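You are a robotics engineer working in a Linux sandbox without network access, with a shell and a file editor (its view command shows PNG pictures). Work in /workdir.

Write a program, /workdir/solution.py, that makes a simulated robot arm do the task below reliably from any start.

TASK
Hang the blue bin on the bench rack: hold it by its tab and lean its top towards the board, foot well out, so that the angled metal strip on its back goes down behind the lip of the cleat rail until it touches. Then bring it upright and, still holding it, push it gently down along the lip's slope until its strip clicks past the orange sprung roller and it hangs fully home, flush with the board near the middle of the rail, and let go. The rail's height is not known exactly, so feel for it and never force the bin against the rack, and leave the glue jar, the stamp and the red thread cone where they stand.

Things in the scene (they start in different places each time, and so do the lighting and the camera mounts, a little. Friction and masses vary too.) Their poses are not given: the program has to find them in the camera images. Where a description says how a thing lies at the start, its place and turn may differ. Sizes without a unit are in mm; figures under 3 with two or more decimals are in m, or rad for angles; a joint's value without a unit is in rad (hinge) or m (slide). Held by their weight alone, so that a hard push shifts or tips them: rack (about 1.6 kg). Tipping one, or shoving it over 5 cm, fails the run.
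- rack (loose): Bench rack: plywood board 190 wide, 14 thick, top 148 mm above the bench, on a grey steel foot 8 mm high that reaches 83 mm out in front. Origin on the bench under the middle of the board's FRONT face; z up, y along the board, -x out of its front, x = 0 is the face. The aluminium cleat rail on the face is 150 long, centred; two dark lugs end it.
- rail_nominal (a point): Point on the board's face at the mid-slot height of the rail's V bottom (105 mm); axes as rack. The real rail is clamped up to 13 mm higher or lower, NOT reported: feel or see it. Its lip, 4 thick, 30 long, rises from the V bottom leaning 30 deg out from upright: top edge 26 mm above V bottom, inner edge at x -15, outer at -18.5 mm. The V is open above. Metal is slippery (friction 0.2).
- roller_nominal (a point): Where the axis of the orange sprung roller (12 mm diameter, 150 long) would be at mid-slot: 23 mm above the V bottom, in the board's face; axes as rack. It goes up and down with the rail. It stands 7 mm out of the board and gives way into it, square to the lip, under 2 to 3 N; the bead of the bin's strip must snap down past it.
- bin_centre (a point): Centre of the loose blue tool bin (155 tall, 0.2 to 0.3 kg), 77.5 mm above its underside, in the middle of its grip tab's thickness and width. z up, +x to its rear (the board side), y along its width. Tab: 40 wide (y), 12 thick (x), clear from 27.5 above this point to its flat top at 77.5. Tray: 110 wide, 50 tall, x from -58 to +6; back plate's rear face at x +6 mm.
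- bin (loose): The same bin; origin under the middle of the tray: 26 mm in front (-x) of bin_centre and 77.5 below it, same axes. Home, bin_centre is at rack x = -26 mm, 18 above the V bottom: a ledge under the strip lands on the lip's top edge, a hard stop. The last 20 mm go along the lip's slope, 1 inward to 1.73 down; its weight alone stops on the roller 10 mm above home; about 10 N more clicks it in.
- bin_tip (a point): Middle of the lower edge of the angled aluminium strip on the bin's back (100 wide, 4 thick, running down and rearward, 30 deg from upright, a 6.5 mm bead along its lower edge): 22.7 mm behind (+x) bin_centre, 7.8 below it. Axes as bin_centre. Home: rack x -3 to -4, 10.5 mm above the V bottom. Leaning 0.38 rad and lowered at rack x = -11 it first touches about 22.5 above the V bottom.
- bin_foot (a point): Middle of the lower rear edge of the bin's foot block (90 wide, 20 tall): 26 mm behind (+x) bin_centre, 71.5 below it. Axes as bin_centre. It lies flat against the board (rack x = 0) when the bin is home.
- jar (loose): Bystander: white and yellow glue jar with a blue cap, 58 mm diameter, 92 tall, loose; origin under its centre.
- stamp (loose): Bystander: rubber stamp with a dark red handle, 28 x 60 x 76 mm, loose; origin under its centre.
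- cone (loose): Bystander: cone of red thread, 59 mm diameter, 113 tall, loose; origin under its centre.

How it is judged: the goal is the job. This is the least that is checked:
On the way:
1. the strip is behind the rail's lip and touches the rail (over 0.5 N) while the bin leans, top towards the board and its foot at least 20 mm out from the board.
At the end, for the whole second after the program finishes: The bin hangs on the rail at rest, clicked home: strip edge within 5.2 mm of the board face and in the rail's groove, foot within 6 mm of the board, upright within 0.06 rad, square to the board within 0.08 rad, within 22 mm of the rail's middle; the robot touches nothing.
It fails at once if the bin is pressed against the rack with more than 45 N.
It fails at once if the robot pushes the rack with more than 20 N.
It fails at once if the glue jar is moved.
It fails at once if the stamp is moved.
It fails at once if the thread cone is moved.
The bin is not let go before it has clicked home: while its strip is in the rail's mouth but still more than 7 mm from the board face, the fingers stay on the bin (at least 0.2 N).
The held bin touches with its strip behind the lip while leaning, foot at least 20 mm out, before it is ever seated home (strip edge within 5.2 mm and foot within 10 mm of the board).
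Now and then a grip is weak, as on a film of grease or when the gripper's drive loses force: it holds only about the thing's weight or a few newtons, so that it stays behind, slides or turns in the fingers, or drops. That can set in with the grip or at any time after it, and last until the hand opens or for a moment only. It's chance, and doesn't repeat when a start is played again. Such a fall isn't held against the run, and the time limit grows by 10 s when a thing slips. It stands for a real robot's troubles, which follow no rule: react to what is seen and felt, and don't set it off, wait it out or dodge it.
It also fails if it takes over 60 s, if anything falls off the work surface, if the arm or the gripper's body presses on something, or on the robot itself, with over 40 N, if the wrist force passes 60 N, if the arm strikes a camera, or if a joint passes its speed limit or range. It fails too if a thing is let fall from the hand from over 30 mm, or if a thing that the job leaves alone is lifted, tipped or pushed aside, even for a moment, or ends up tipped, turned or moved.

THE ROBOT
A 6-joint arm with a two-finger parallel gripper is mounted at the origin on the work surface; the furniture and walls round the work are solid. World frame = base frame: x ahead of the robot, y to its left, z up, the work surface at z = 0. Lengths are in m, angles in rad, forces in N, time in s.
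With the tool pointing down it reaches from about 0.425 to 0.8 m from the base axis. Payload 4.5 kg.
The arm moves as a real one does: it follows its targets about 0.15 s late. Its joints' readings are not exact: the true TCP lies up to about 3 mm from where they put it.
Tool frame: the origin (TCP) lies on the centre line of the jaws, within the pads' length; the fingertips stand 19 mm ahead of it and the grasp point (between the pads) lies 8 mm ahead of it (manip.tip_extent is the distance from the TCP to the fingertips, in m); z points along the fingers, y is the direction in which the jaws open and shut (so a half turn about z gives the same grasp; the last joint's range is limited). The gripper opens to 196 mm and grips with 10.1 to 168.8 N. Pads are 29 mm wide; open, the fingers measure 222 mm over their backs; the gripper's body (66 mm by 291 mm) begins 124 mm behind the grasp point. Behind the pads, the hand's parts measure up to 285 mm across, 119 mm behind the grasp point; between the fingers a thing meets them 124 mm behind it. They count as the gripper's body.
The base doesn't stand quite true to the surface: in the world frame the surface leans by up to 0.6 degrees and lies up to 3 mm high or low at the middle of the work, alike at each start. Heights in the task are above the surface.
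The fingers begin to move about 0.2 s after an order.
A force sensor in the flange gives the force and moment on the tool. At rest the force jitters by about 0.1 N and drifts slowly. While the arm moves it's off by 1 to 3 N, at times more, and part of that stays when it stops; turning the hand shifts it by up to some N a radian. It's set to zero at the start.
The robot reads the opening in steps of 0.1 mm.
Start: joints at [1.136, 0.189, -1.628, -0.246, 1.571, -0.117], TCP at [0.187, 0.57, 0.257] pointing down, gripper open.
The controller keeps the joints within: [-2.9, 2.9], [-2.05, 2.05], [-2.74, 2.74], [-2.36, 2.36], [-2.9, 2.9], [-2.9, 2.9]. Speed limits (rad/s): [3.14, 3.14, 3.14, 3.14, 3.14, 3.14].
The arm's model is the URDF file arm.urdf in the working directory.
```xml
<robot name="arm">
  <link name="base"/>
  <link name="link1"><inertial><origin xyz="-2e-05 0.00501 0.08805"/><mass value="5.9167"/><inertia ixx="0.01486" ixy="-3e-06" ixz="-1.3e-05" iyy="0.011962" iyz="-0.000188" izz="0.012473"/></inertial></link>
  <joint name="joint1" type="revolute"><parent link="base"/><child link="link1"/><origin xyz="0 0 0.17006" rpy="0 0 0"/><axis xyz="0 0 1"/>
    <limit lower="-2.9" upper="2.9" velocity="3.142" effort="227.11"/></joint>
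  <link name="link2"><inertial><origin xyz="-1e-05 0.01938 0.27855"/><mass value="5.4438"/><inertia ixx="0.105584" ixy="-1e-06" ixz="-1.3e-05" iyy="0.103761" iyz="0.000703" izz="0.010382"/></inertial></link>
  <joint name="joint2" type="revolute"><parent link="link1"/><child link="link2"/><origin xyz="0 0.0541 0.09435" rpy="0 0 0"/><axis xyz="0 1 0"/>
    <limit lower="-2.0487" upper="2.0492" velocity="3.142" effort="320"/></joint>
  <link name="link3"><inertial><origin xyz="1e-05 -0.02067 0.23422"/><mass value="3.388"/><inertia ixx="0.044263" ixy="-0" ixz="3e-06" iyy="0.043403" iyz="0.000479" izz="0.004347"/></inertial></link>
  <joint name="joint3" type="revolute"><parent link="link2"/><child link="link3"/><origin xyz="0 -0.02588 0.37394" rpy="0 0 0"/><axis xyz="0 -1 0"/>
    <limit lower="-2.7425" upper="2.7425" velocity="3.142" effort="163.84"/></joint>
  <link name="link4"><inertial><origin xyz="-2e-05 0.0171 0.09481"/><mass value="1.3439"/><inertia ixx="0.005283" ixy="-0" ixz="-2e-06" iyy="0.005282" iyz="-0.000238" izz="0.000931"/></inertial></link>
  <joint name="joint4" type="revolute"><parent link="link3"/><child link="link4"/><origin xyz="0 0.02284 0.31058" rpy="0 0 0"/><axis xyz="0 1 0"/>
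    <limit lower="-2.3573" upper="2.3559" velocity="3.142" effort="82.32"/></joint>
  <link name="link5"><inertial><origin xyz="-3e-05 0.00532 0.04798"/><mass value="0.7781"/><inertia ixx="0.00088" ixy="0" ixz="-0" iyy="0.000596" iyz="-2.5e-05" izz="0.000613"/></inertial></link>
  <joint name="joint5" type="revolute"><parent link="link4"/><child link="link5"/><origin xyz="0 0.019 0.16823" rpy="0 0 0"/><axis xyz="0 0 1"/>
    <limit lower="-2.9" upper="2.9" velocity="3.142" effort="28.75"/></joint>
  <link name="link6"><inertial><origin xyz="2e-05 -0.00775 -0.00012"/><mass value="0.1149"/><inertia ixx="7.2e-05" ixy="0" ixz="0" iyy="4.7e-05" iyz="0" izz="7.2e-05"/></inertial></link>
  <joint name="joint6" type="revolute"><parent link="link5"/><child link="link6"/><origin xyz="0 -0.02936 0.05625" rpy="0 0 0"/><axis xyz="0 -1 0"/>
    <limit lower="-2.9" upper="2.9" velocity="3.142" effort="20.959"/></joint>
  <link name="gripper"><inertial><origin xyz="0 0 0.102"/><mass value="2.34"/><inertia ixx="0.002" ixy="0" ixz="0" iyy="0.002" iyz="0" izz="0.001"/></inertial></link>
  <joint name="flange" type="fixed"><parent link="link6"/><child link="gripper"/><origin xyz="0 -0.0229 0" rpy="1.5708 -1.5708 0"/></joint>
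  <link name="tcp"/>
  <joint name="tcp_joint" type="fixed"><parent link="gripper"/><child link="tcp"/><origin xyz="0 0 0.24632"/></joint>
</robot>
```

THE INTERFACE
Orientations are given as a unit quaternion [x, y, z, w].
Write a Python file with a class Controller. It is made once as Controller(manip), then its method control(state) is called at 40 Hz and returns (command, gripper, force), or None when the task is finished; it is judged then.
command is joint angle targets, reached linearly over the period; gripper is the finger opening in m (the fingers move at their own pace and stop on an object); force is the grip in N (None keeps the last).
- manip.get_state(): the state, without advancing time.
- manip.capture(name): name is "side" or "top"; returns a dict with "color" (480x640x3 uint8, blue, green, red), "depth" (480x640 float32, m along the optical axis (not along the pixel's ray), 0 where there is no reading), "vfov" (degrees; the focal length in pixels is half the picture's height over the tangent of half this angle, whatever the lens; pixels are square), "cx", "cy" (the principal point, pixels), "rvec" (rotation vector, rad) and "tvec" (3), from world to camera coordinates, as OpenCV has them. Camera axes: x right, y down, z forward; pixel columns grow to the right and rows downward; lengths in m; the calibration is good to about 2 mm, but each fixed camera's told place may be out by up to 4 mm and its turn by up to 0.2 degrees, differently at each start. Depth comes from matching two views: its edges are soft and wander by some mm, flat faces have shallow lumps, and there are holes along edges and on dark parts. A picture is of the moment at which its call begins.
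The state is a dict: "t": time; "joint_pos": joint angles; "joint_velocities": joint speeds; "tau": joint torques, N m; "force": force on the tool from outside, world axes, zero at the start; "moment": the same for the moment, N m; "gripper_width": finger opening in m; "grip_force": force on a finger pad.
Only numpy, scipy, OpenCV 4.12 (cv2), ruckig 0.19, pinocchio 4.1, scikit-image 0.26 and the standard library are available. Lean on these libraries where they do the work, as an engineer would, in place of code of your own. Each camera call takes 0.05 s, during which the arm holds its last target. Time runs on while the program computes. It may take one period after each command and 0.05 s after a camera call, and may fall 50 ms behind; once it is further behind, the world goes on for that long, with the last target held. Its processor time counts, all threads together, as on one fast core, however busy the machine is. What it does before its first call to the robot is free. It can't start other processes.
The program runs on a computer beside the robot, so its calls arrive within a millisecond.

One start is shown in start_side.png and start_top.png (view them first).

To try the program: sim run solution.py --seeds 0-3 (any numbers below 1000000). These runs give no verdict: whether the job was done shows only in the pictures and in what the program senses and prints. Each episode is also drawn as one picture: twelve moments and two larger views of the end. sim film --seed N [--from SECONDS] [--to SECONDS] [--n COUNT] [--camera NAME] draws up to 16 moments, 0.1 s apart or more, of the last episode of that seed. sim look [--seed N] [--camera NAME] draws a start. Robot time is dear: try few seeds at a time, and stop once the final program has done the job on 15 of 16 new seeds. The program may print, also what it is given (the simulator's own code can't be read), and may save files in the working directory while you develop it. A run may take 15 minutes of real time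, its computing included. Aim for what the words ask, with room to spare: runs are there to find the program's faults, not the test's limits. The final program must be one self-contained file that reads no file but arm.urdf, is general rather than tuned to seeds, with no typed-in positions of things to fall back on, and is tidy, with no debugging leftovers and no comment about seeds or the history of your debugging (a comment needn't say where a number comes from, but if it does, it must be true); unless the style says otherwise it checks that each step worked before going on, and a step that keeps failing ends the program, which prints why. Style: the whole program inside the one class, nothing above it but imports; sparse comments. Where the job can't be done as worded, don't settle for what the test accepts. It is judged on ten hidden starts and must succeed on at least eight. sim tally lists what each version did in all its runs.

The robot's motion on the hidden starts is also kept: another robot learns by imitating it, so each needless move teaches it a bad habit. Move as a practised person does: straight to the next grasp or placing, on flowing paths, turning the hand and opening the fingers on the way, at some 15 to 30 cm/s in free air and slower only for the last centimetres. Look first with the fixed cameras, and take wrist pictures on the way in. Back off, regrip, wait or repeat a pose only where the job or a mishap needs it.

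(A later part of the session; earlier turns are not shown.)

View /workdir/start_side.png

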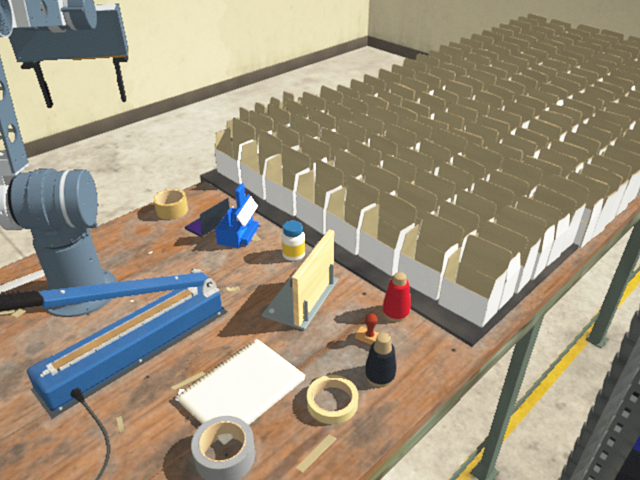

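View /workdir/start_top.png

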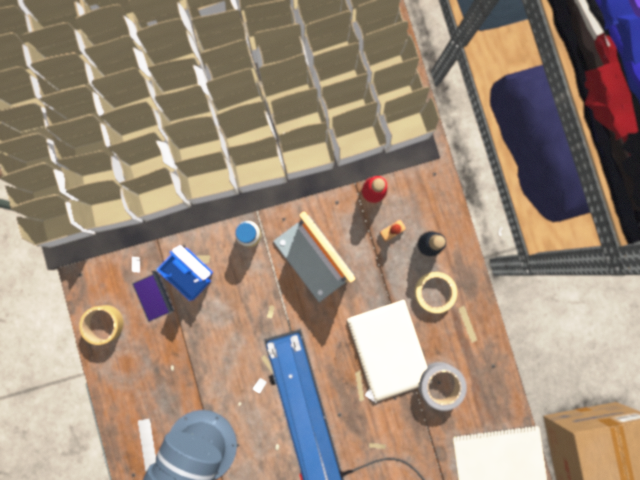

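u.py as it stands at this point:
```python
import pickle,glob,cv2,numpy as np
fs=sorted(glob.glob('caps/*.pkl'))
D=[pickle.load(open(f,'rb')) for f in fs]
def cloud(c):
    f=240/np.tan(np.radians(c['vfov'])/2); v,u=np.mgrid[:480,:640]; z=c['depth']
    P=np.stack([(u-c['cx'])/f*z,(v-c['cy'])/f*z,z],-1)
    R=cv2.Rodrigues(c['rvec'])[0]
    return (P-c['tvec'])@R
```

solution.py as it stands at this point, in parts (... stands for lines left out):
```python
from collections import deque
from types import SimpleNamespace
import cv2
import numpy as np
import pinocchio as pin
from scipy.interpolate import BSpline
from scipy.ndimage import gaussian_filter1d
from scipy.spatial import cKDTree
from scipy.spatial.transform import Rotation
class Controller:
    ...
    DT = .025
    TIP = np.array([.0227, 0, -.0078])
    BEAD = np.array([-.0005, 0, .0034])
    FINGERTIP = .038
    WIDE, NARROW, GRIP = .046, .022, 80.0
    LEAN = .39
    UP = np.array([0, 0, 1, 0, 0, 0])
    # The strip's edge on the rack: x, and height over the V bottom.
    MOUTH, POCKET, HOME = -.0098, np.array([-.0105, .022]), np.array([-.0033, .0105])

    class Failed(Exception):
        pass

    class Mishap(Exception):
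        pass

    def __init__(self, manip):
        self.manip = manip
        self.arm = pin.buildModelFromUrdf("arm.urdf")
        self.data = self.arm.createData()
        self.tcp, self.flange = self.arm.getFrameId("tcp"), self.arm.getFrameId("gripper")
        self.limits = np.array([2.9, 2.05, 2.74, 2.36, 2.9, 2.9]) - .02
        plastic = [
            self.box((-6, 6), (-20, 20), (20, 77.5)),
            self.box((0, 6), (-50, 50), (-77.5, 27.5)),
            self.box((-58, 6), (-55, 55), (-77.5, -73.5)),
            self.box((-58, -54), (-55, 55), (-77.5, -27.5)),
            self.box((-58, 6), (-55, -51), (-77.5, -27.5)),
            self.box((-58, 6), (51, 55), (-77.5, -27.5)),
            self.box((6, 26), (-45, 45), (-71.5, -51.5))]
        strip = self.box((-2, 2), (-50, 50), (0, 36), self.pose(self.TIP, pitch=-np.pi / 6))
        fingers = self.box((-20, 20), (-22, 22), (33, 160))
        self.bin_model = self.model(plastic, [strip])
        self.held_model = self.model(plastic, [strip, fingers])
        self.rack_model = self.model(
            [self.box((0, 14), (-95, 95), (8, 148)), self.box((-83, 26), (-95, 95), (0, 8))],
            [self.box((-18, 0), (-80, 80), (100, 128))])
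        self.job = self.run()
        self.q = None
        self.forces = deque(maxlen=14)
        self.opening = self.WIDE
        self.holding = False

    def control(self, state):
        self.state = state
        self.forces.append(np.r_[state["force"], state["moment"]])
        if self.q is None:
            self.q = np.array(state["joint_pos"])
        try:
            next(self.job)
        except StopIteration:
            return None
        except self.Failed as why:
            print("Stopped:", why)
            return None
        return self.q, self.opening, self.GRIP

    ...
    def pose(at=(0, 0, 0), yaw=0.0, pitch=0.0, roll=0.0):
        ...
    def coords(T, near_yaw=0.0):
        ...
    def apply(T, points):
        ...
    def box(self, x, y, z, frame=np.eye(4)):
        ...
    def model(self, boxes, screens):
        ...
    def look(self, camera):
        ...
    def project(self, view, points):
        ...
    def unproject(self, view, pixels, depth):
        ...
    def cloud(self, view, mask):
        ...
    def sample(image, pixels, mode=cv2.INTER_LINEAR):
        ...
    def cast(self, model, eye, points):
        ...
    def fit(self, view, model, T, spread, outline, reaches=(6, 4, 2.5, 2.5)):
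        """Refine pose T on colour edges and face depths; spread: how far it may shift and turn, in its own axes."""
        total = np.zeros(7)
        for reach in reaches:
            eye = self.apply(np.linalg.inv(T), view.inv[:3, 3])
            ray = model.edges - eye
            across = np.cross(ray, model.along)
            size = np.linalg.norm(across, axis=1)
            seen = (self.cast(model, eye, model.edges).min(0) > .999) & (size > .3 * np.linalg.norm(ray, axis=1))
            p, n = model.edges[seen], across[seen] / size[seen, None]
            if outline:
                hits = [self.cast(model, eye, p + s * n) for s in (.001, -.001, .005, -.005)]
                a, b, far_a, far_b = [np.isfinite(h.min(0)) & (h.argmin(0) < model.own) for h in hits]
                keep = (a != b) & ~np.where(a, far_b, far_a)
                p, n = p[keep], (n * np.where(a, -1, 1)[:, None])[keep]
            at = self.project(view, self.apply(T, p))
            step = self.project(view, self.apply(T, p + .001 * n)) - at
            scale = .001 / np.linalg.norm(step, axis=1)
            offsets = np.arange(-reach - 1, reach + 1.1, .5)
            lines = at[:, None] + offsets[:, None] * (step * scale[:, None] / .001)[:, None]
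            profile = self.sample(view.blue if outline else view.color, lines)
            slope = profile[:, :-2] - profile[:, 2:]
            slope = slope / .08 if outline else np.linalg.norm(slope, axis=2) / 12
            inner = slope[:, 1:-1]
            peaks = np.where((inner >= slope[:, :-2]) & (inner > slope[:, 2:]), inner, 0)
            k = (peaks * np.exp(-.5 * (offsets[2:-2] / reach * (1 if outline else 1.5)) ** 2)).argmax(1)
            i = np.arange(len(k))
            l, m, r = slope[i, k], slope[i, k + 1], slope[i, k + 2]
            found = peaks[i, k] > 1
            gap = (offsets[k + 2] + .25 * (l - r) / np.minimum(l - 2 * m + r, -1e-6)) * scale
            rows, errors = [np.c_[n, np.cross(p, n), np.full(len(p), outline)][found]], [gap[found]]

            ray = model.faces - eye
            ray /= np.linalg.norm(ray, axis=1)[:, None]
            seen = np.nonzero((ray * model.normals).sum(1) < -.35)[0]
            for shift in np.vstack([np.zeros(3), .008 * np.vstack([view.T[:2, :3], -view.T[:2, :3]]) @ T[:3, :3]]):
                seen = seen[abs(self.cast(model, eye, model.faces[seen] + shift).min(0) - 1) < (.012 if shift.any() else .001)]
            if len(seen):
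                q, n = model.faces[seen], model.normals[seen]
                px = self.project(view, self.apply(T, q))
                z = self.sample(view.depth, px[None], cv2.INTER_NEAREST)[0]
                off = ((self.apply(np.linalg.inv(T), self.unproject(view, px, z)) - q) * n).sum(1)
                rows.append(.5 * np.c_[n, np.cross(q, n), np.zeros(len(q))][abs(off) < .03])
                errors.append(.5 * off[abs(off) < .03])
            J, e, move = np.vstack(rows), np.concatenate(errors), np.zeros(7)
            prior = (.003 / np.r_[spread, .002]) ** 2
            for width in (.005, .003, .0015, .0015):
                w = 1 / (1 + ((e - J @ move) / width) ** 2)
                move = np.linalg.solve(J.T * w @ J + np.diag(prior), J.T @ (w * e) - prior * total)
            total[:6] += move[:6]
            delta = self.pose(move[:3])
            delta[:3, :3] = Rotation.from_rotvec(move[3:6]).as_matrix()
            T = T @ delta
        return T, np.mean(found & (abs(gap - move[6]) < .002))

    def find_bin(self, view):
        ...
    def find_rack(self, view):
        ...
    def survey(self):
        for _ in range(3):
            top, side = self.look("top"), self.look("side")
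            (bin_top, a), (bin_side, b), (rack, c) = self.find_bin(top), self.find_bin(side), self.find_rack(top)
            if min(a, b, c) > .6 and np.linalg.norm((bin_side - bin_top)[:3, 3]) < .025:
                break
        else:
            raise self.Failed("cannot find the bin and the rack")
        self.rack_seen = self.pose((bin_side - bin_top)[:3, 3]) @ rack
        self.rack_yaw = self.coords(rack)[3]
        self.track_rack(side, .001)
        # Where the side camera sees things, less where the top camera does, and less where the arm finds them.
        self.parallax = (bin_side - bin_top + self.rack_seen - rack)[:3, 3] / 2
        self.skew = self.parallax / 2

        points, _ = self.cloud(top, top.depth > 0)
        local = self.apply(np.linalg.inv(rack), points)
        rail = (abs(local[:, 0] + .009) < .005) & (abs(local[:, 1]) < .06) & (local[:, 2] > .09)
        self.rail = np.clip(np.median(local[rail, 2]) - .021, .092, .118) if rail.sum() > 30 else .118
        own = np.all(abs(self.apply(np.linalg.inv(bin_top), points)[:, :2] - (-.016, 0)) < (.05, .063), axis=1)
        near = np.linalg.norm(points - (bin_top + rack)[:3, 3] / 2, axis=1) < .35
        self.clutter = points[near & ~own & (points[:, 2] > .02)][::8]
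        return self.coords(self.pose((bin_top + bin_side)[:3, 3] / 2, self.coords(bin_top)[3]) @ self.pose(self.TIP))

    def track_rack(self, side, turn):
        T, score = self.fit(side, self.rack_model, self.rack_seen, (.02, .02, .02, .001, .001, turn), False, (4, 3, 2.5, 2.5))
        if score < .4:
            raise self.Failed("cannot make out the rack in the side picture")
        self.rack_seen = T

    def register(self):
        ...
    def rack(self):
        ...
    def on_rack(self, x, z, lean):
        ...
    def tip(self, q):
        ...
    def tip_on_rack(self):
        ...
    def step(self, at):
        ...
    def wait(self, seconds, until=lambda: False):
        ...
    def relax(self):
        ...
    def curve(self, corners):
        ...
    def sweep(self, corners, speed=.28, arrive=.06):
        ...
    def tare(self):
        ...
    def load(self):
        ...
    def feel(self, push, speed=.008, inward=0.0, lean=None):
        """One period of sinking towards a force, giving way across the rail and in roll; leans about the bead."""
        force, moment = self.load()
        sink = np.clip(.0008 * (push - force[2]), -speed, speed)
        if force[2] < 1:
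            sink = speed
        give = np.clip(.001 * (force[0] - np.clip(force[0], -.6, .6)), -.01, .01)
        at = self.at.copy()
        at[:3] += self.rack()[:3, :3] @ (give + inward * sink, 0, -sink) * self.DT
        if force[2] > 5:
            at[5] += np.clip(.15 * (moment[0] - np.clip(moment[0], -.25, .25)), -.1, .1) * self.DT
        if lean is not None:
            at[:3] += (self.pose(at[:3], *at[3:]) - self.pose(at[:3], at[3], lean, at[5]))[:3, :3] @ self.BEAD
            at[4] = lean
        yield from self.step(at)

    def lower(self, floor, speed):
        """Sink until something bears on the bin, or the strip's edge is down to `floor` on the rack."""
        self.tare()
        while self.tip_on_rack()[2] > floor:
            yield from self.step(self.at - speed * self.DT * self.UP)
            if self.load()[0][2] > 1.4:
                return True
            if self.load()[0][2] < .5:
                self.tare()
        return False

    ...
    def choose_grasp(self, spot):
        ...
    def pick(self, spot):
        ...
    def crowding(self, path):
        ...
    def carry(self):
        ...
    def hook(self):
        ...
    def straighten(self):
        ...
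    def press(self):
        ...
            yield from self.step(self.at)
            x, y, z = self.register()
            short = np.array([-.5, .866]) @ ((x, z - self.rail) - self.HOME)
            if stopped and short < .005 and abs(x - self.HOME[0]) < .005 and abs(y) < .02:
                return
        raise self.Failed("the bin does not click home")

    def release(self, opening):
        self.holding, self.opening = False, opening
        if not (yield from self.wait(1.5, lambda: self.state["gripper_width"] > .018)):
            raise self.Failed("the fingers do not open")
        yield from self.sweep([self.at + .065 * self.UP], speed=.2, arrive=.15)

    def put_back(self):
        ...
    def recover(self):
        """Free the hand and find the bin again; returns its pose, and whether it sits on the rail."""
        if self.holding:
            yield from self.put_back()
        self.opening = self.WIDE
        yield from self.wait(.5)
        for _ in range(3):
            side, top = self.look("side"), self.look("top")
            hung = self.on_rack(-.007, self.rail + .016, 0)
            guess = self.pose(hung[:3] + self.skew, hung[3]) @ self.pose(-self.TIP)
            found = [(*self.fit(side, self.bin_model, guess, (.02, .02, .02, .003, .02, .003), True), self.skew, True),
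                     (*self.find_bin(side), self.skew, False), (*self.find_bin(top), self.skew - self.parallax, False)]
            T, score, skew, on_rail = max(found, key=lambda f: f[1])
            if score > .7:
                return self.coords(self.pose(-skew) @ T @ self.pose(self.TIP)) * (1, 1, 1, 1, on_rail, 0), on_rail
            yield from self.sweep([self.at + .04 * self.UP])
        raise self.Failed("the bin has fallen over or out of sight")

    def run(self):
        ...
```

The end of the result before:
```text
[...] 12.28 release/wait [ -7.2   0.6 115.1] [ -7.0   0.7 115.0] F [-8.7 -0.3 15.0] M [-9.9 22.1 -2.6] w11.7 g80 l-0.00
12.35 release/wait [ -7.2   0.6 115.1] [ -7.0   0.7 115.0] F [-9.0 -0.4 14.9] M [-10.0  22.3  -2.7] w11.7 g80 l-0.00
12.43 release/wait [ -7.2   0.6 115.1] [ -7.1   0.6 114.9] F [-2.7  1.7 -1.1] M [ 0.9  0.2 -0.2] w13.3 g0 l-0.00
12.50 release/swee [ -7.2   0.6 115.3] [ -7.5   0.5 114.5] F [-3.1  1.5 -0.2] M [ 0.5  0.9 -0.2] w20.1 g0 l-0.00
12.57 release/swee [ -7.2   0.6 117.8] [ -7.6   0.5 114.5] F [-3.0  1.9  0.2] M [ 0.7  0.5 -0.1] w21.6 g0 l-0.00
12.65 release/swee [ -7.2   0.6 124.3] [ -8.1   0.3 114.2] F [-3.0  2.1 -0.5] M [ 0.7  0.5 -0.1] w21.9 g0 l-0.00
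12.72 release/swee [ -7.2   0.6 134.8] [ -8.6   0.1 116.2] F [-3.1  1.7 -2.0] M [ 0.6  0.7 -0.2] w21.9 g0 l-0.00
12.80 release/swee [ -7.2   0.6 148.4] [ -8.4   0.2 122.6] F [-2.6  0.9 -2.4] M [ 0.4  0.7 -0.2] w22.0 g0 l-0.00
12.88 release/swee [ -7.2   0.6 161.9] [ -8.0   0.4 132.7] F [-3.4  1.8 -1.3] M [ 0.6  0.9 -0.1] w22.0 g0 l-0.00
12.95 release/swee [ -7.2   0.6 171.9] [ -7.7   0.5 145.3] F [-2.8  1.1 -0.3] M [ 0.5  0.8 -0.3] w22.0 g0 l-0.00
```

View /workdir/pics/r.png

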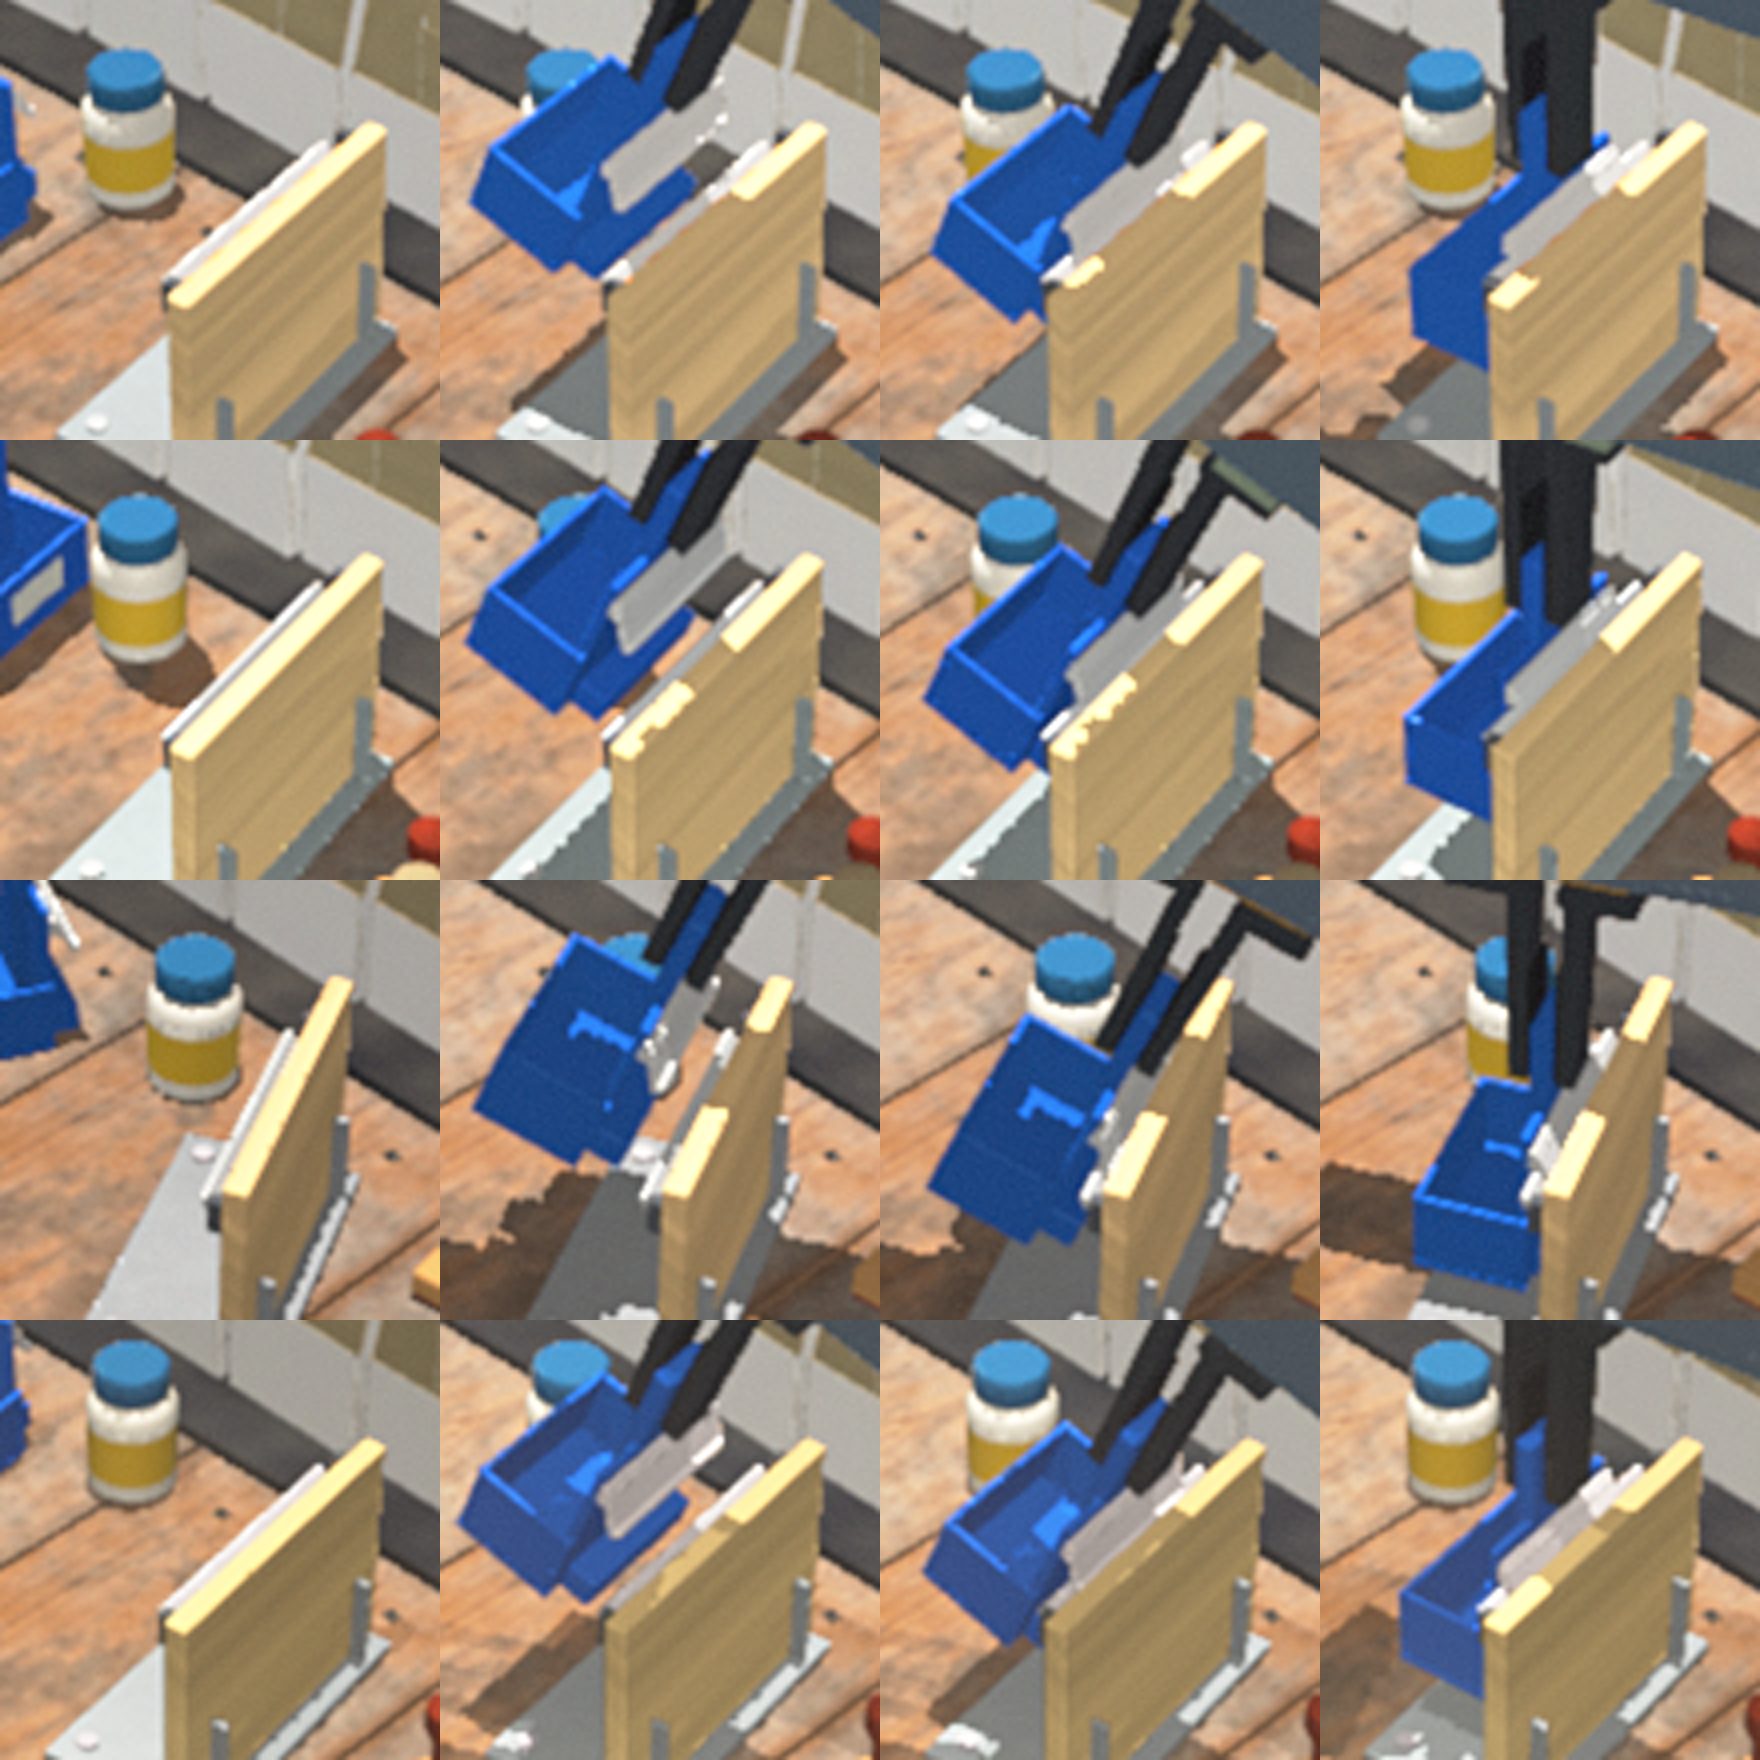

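```bash
cd /workdir; cat > t4.py <<'E'
from u import D
import numpy as np, types, re
np.set_printoptions(precision=1,suppress=True,linewidth=200,sign=' ',floatmode='fixed')
src=open('solution.py').read()
def mk(src):
    g={}; exec(src,g); m=types.SimpleNamespace(); return g['Controller'](m),m
for name,s in dict(base=src, w1=src.replace('.5 * np.c_[n, np.cross(q','1. * np.c_[n, np.cross(q').replace('.5 * off[','1. * off['),
   nofoot=src.replace('(-83, 26), (-95, 95), (0, 8)','(-83, 25), (-95, 95), (0, 8)')).items():
  p,m=mk(s); print(name); A=[]
  for d in D:
    row=[]
    for sfx in('','2'):
        m.capture=lambda n:d[n+sfx]
        t,sd=p.look('top'),p.look('side'); B,_=p.find_bin(t); B2,_=p.find_bin(sd); R,_=p.find_rack(t)
        R2,sc=p.fit(sd,p.rack_model,p.pose((B2-B)[:3,3])@R,(.02,.02,.02,.001,.001,.001),False,(4,3,2.5,2.5))
        e=((R2-R)-(B2-B))[:3,3]*1000; row+=[*(sd.T[:3,:3]@e), e@R[:3,0], sc*100]
    A.append(row)
  print(np.array(A)); print(np.mean(A,0),np.std(A,0))
E
python3 t4.py
```

```text
base
[[-1.5 -1.0 -1.3 -1.3 74.6 -1.5 -1.0  0.8 -1.8 75.4]
 [ 0.7  2.0  1.6  0.4 74.2  1.3  0.9 -0.6  1.7 73.9]
 [-1.3  0.1 -2.4  0.2 62.6 -1.0  0.5 -4.4  1.5 71.6]
 [-0.5  0.9 -1.0 -0.4 88.7 -0.4 -0.1 -3.2 -0.2 88.5]
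 [ 0.7 -1.3 -2.3  1.2 78.8  0.6 -1.6 -2.4  1.1 80.5]
 [ 1.1  0.3 -5.8  3.7 86.2  1.5  0.5 -6.4  4.3 86.8]
 [-1.0  1.9 -0.7 -0.2 75.9 -0.7 -0.0 -2.9  0.3 75.1]
 [-2.2  0.3  0.9 -2.3 81.9 -2.6  0.4  2.0 -2.9 79.9]]
[-0.5  0.4 -1.4  0.2 77.9 -0.3 -0.1 -2.1  0.5 79.0] [ 1.1  1.1  2.1  1.7  7.6  1.3  0.8  2.6  2.1  5.7]
w1
[[-1.4 -1.0 -1.5 -1.2 74.9 -1.4 -1.1  0.7 -1.7 75.7]
 [ 0.1  2.1  1.0  0.3 75.4  1.0  1.0 -1.0  1.6 74.2]
 [-1.7  0.3 -2.6 -0.0 57.9 -1.2  0.5 -4.4  1.3 71.6]
 [-0.4  1.0 -0.8 -0.3 89.0 -0.4 -0.2 -3.3 -0.1 88.7]
 [ 0.7 -1.1 -2.3  1.3 78.2  0.7 -1.6 -2.4  1.1 80.2]
 [ 0.7  0.1 -5.6  3.1 86.2  1.4  0.3 -6.5  4.3 86.2]
 [-0.9  2.0 -0.8  0.0 75.4 -0.7  0.1 -2.9  0.4 75.4]
 [-2.3  0.4  0.8 -2.2 79.9 -2.5  0.7  1.9 -2.7 81.0]]
[-0.7  0.5 -1.5  0.1 77.1 -0.4 -0.0 -2.2  0.5 79.1] [ 1.1  1.1  2.0  1.5  8.8  1.3  0.8  2.5  2.0  5.6]
nofoot
[[-1.3 -0.8 -1.2 -1.1 79.1 -1.3 -0.8  0.7 -1.5 80.2]
 [ 0.8  2.0  1.3  0.7 73.6  1.3  0.9 -1.3  2.0 71.6]
 [-1.1  0.3 -2.3  0.3 69.9 -0.8  0.5 -4.2  1.6 71.0]
 [-0.5  0.9 -1.1 -0.4 85.6 -0.5 -0.1 -3.2 -0.2 85.4]
 [ 0.7 -1.3 -2.6  1.3 78.7  0.7 -1.5 -2.6  1.3 78.8]
 [ 1.2  0.4 -6.1  3.9 83.1  1.6  0.7 -6.8  4.6 83.7]
 [-0.8  2.2 -1.1  0.2 77.8 -0.5  0.1 -3.3  0.7 77.5]
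 [-2.1  0.4  0.7 -2.0 78.8 -2.3  0.6  1.5 -2.4 79.9]]
[-0.4  0.5 -1.5  0.4 78.3 -0.2  0.1 -2.4  0.8 78.5] [ 1.1  1.1  2.1  1.7  4.6  1.2  0.8  2.5  2.1  4.8]
```

```bash
cd /workdir; python3 - <<'E'
s=open('solution.py').read()
def rep(a,b):
    global s
    assert s.count(a)==1,(s.count(a),a); s=s.replace(a,b)
def between(a,b,new):
    global s
    i=s.index(a); j=s.index(b,i); s=s[:i]+new+s[j:]
rep("""    # The strip's edge on the rack: x, and height over the V bottom.
    MOUTH, POCKET, HOME = -.0098, np.array([-.0105, .022]), np.array([-.0033, .0105])
""","""    SLOPE = np.array([.5, 0, -.866])
    # The strip's edge on the rack: x on the way in and at home; height over the V bottom on the roller and at home.
    MOUTH_X, HOME_X = -.009, -.0033
    ROLLER_Z, HOME_Z = .022, .0105
""")
between("        self.rack_seen = self.pose((bin_side","        points, _ = self.cloud(top, top.depth > 0)\n        local",'''        guess = self.pose((bin_side - bin_top)[:3, 3]) @ rack
        self.rack_seen, score = self.fit(side, self.rack_model, guess, (.02, .02, .02, .001, .001, .001), False, (4, 3, 2.5, 2.5))
        if score < .4:
            raise self.Failed("cannot make out the rack in the side picture")
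        self.rack_yaw = self.coords(rack)[3]
        # Where the side camera sees things, less where the top camera does, and less where the arm finds them.
        self.parallax = (bin_side - bin_top + self.rack_seen - rack)[:3, 3] / 2
        self.skew = self.parallax / 2
        # Depth is lumpy, so the rack's range is averaged with the range that the bin implies.
        axis = side.T[2, :3]
        self.rack_seen[:3, 3] += axis * (axis @ (guess - self.rack_seen)[:3, 3]) / 2

''')
rep("- .021, .092","- .020, .092")
between("    def track_rack","    # Motion",'''    def fit_at_rack(self, side, model, guess, spread):
        """Fit the bin where the board and the rail may hide part of it."""
        height = 1000 * self.rail
        screens = [self.box((0, 14), (-97, 97), (8, 150)), self.box((-20, 0), (-84, 84), (height, height + 28))]
        model = SimpleNamespace(**vars(model))
        model.frames = np.r_[model.frames, [np.linalg.inv(self.rack_seen @ T) @ guess for T, _ in screens]]
        model.halves = np.r_[model.halves, [half for _, half in screens]]
        return self.fit(side, model, guess, spread, True, (5, 4, 2.5, 2.5))

    def sight(self, tolerance=.004):
        """Where the held strip's edge is on the rack, by the side camera; a shift over `tolerance` is allowed for."""
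        felt = self.tip(self.manip.get_state()["joint_pos"])
        view = self.look("side")
        expected = self.pose(self.skew) @ felt
        seen, best = None, .5
        for drop, roll in ((0, 0), (.012, 0), (-.01, 0), (.025, 0), (.012, .15), (.012, -.15)):
            guess = expected @ self.pose((0, 0, -drop), roll=roll) @ self.pose(-self.TIP)
            T, score = self.fit_at_rack(view, self.held_model, guess, (.02, .02, .02, .003, .002, .002))
            if score > best + .05:
                seen, best = T @ self.pose(self.TIP), score
            if best > .8:
                break
        if seen is None:
            raise self.Mishap("the bin has turned in the fingers")
        # The pads fix the bin's x, yaw and lean, so an error in x is the camera's and the rest is slip.
        _, y, z, _, _, roll = self.coords(np.linalg.inv(expected) @ seen)
        if np.hypot(y, z) >= tolerance:
            slip = self.pose((0, y, z), roll=roll)
            self.hold = np.linalg.inv(slip) @ self.hold
            self.skew = (seen - felt @ slip)[:3, 3]
            self.at = self.coords(self.tip(self.q), self.at[3])
        return self.apply(np.linalg.inv(self.rack()), seen[:3, 3] - self.skew)

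''')
between("    def feel(","        at = self.at.copy()\n",'''    def feel(self, push, speed, inward=0.0, lean=None):
        """One period of sinking until `push` bears, keeping the strip against the lip and level; leans about the bead."""
        force, moment = self.load()
        lack = push - force[2]
        sink = np.clip(.0012 * (lack - np.clip(lack, -3, 0)), -speed, speed)
        give = np.clip(.001 * (force[0] - np.clip(.4 * force[2], 0, 1.2)), -.01, .01)
''')
between("    def hook(","    def release(",'''    def settle(self):
        """Slide off the roller until the lip's inner face bears: nothing else pushes the strip towards the board."""
        felt = 0
        for _ in range(120):
            yield from self.feel(3.2, .005)
            force, _ = self.load()
            felt = felt + 1 if force[2] > 2 and .4 < force[0] < 2.2 else 0
            x, _, z = self.tip_on_rack()
            if felt > 4 or x < -.018 or z < self.rail:
                break
        return felt > 4

    def hook(self):
        """Lower the leaning strip behind the lip until it lies between lip and roller."""
        for shift in (0, .003, -.003):
            self.sight(0)
            over = self.on_rack(self.MOUTH_X + shift, .157, self.LEAN)
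            start = self.on_rack(self.MOUTH_X + shift, self.rail + self.ROLLER_Z + .009, self.LEAN)
            yield from self.sweep([over, start], speed=.08, arrive=.02)
            if (yield from self.lower(self.rail + .002, .009)) and (yield from self.settle()):
                self.hooked = self.sight()
                self.rail = self.hooked[2] - self.ROLLER_Z
                return
            print("The strip did not land behind the lip; trying again.")
            yield from self.sweep([np.r_[self.at[:2], over[2:]], self.on_rack(-.017, .165, self.LEAN)], speed=.08)
        raise self.Failed("cannot get the strip behind the lip")

    def straighten(self):
        for lean in self.at[4] * (1 + np.cos(np.linspace(0, np.pi, 56))) / 2:
            yield from self.feel(2.0, .003, lean=lean)

    def press(self):
        """Push down the lip's slope to the hard stop, and see that the bin has come home."""
        for limit in (13, 20, 24):
            stopped = False
            for _ in range(320):
                above = self.tip_on_rack()[2] - self.rail - self.HOME_Z
                stopped = self.load()[0][2] > limit
                if stopped or above < -.045:
                    break
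                yield from self.feel(limit + 4, .009, inward=.577 if above > 0 else 0)
            self.relax()
            yield from self.step(self.at - np.r_[.001 * self.rack()[:3, :3] @ self.SLOPE, 0, 0, 0])
            seen = self.sight()
            past_roller = self.SLOPE @ (seen - self.hooked) > .008 or limit >= 20
            if stopped and past_roller and abs(seen[0] - self.HOME_X) < .005 and abs(seen[1]) < .022:
                return
        raise self.Failed("the bin does not click home")

''')
rep("self.fit(side, self.bin_model, guess, (.02, .02, .02, .003, .02, .003), True)","self.fit_at_rack(side, self.bin_model, guess, (.02, .02, .02, .003, .02, .003))")
rep("                    self.tare()\n                else:","                    self.tare()\n                    self.hooked = self.sight(0)\n                else:")
open('solution.py','w').write(s)
s=open('devtail.txt').read()
between("    def fit(","    def control",'''    def fit_at_rack(s,*a):
        r=super().fit_at_rack(*a); s.sc.append(round(r[1]*100)); return r
    sc=[]
    def sight(s,*a):
        s.sc=[]; h=s.hold.copy(); rail=s.rail; k=s.tip_on_rack(); r=super().sight(*a); e=s.coords(h@np.linalg.inv(s.hold))
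        print('  see %.1f'%s.state['t'],s.sc,'slip',e[[1,2,5]]*1000,'kin',k*1000,'seen',r*1000,'z-rail %.1f roll %.3f'%((r[2]-rail)*1000,s.at[5])); return r
''')
open('devtail.txt','w').write(s)
E
cat solution.py devtail.txt > dev.py; sim run dev.py --seeds 4-9 | grep -v drawn
```

```text
seed 4: ran (14.97 s, 0.1 s of it while the program computed)
  peaks (forces smoothed over 0.04 s; joint_speed as a share of its limit): {'wrist_N': 16.18, 'joint_speed': 0.36}
  printed:
    logs/ec8af3.pkl
      see 6.8 [95] slip [-4.8 -2.2  0.2] kin [-20.3  -0.4 165.3] seen [-23.4  -5.1 164.1] z-rail 58.5 roll 0.000
      see 9.7 [95] slip [ 0. -0.  0.] kin [-11.5   0.1 129.7] seen [-10.4   0.4 130.8] z-rail 25.1 roll 0.000
      see 12.7 [99] slip [ 0. -0.  0.] kin [ -3.    0.1 117.7] seen [ -5.   -0.1 117.1] z-rail 8.3 roll -0.000
    0.0 pick, 4.3 carry, 6.8 hook, 9.7 straighten, 11.2 press, 12.7 release, 13.7  | min grip 73.78852844238281
seed 5: ran (14.07 s, 0.1 s of it while the program computed)
  peaks (forces smoothed over 0.04 s; joint_speed as a share of its limit): {'wrist_N': 15.14, 'joint_speed': 0.41}
  printed:
    logs/9e42a6.pkl
      see 7.0 [92] slip [-2.9 -0.7  0. ] kin [-20.6  -0.2 165.5] seen [-21.7  -3.2 165.1] z-rail 51.1 roll 0.000
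      see 8.9 [92] slip [ 0.  0. -0.] kin [ -8.8   0.2 135.8] seen [ -9.6   1.5 135. ] z-rail 21.0 roll 0.000
      see 11.8 [94] slip [ 0.  0. -0.] kin [ -2.6  -0.  125.2] seen [ -5.    2.6 124.7] z-rail 11.7 roll -0.000
    0.0 pick, 4.8 carry, 7.0 hook, 8.9 straighten, 10.4 press, 11.8 release, 12.8  | min grip 67.83775806427002
seed 6: ran (15.09 s, 0.09 s of it while the program computed)
  peaks (forces smoothed over 0.04 s; joint_speed as a share of its limit): {'wrist_N': 13.28, 'joint_speed': 0.42}
  printed:
    logs/41993c.pkl
      see 6.8 [96] slip [ 3.3 -0.9  0.6] kin [-20.2  -0.  165.2] seen [-22.    3.3 164.9] z-rail 46.9 roll 0.001
      see 9.8 [98] slip [0. 0. 0.] kin [-10.6  -0.1 138.8] seen [-10.4  -0.3 138.6] z-rail 20.6 roll 0.000
      see 12.8 [95] slip [0. 0. 0.] kin [ -2.    0.1 127.4] seen [ -0.8  -1.1 128.4] z-rail 11.8 roll 0.000
    0.0 pick, 4.4 carry, 6.8 hook, 9.8 straighten, 11.3 press, 12.8 release, 13.8  | min grip 71.07478022575378
seed 7: ran (13.58 s, 0.08 s of it while the program computed)
  peaks (forces smoothed over 0.04 s; joint_speed as a share of its limit): {'wrist_N': 16.31, 'joint_speed': 0.42}
  printed:
    logs/d5d6e1.pkl
      see 6.4 [97] slip [-1.6 -0.3  0.4] kin [-20.4  -0.  165.3] seen [-21.8  -1.6 165.6] z-rail 49.6 roll 0.000
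      see 8.4 [94] slip [0. 0. 0.] kin [ -8.8   0.  137.7] seen [ -8.7   0.1 137.4] z-rail 21.5 roll 0.000
      see 11.3 [99] slip [0. 0. 0.] kin [ -1.2   0.2 127.1] seen [ -3.   -0.8 126.8] z-rail 11.4 roll 0.000
    0.0 pick, 4.5 carry, 6.4 hook, 8.4 straighten, 9.8 press, 11.3 release, 12.3  | min grip 68.64116549491882
seed 8: ran (15.09 s, 0.07 s of it while the program computed)
  peaks (forces smoothed over 0.04 s; joint_speed as a share of its limit): {'wrist_N': 13.92, 'joint_speed': 0.49}
  printed:
    logs/897823.pkl
      see 6.6 [100] slip [0.3 0.9 0. ] kin [-20.3   0.8 165.2] seen [-19.4   1.1 165.9] z-rail 49.8 roll 0.000
      see 9.8 [100] slip [0. 0. 0.] kin [-11.1  -0.1 136.9] seen [-10.4  -0.6 137.4] z-rail 21.4 roll 0.000
      see 12.8 [94] slip [0. 0. 0.] kin [ -3.2  -0.  124.9] seen [ -3.5  -0.5 126. ] z-rail 10.5 roll 0.000
    0.0 pick, 4.8 carry, 6.6 hook, 9.8 straighten, 11.2 press, 12.8 release, 13.8  | min grip 14.976340234279633
seed 9: ran (15.42 s, 0.09 s of it while the program computed)
  peaks (forces smoothed over 0.04 s; joint_speed as a share of its limit): {'wrist_N': 16.56, 'joint_speed': 0.48}
  printed:
    logs/42f2ff.pkl
      see 7.4 [94] slip [ 5.8 -0.1  0.3] kin [-20.2  -0.  165.2] seen [-22.3   5.8 165.9] z-rail 55.9 roll 0.000
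      see 10.1 [92] slip [-0.  0. -0.] kin [-10.8  -0.1 133.8] seen [-10.9   1.1 132.8] z-rail 22.7 roll 0.000
      see 13.1 [98] slip [-0.  0. -0.] kin [ -1.3   0.2 121.4] seen [ -3.3   1.3 120.5] z-rail 9.8 roll 0.000
    0.0 pick, 4.4 carry, 7.4 hook, 10.1 straighten, 11.6 press, 13.1 release, 14.1  | min grip 79.55229216255248
6 run
```

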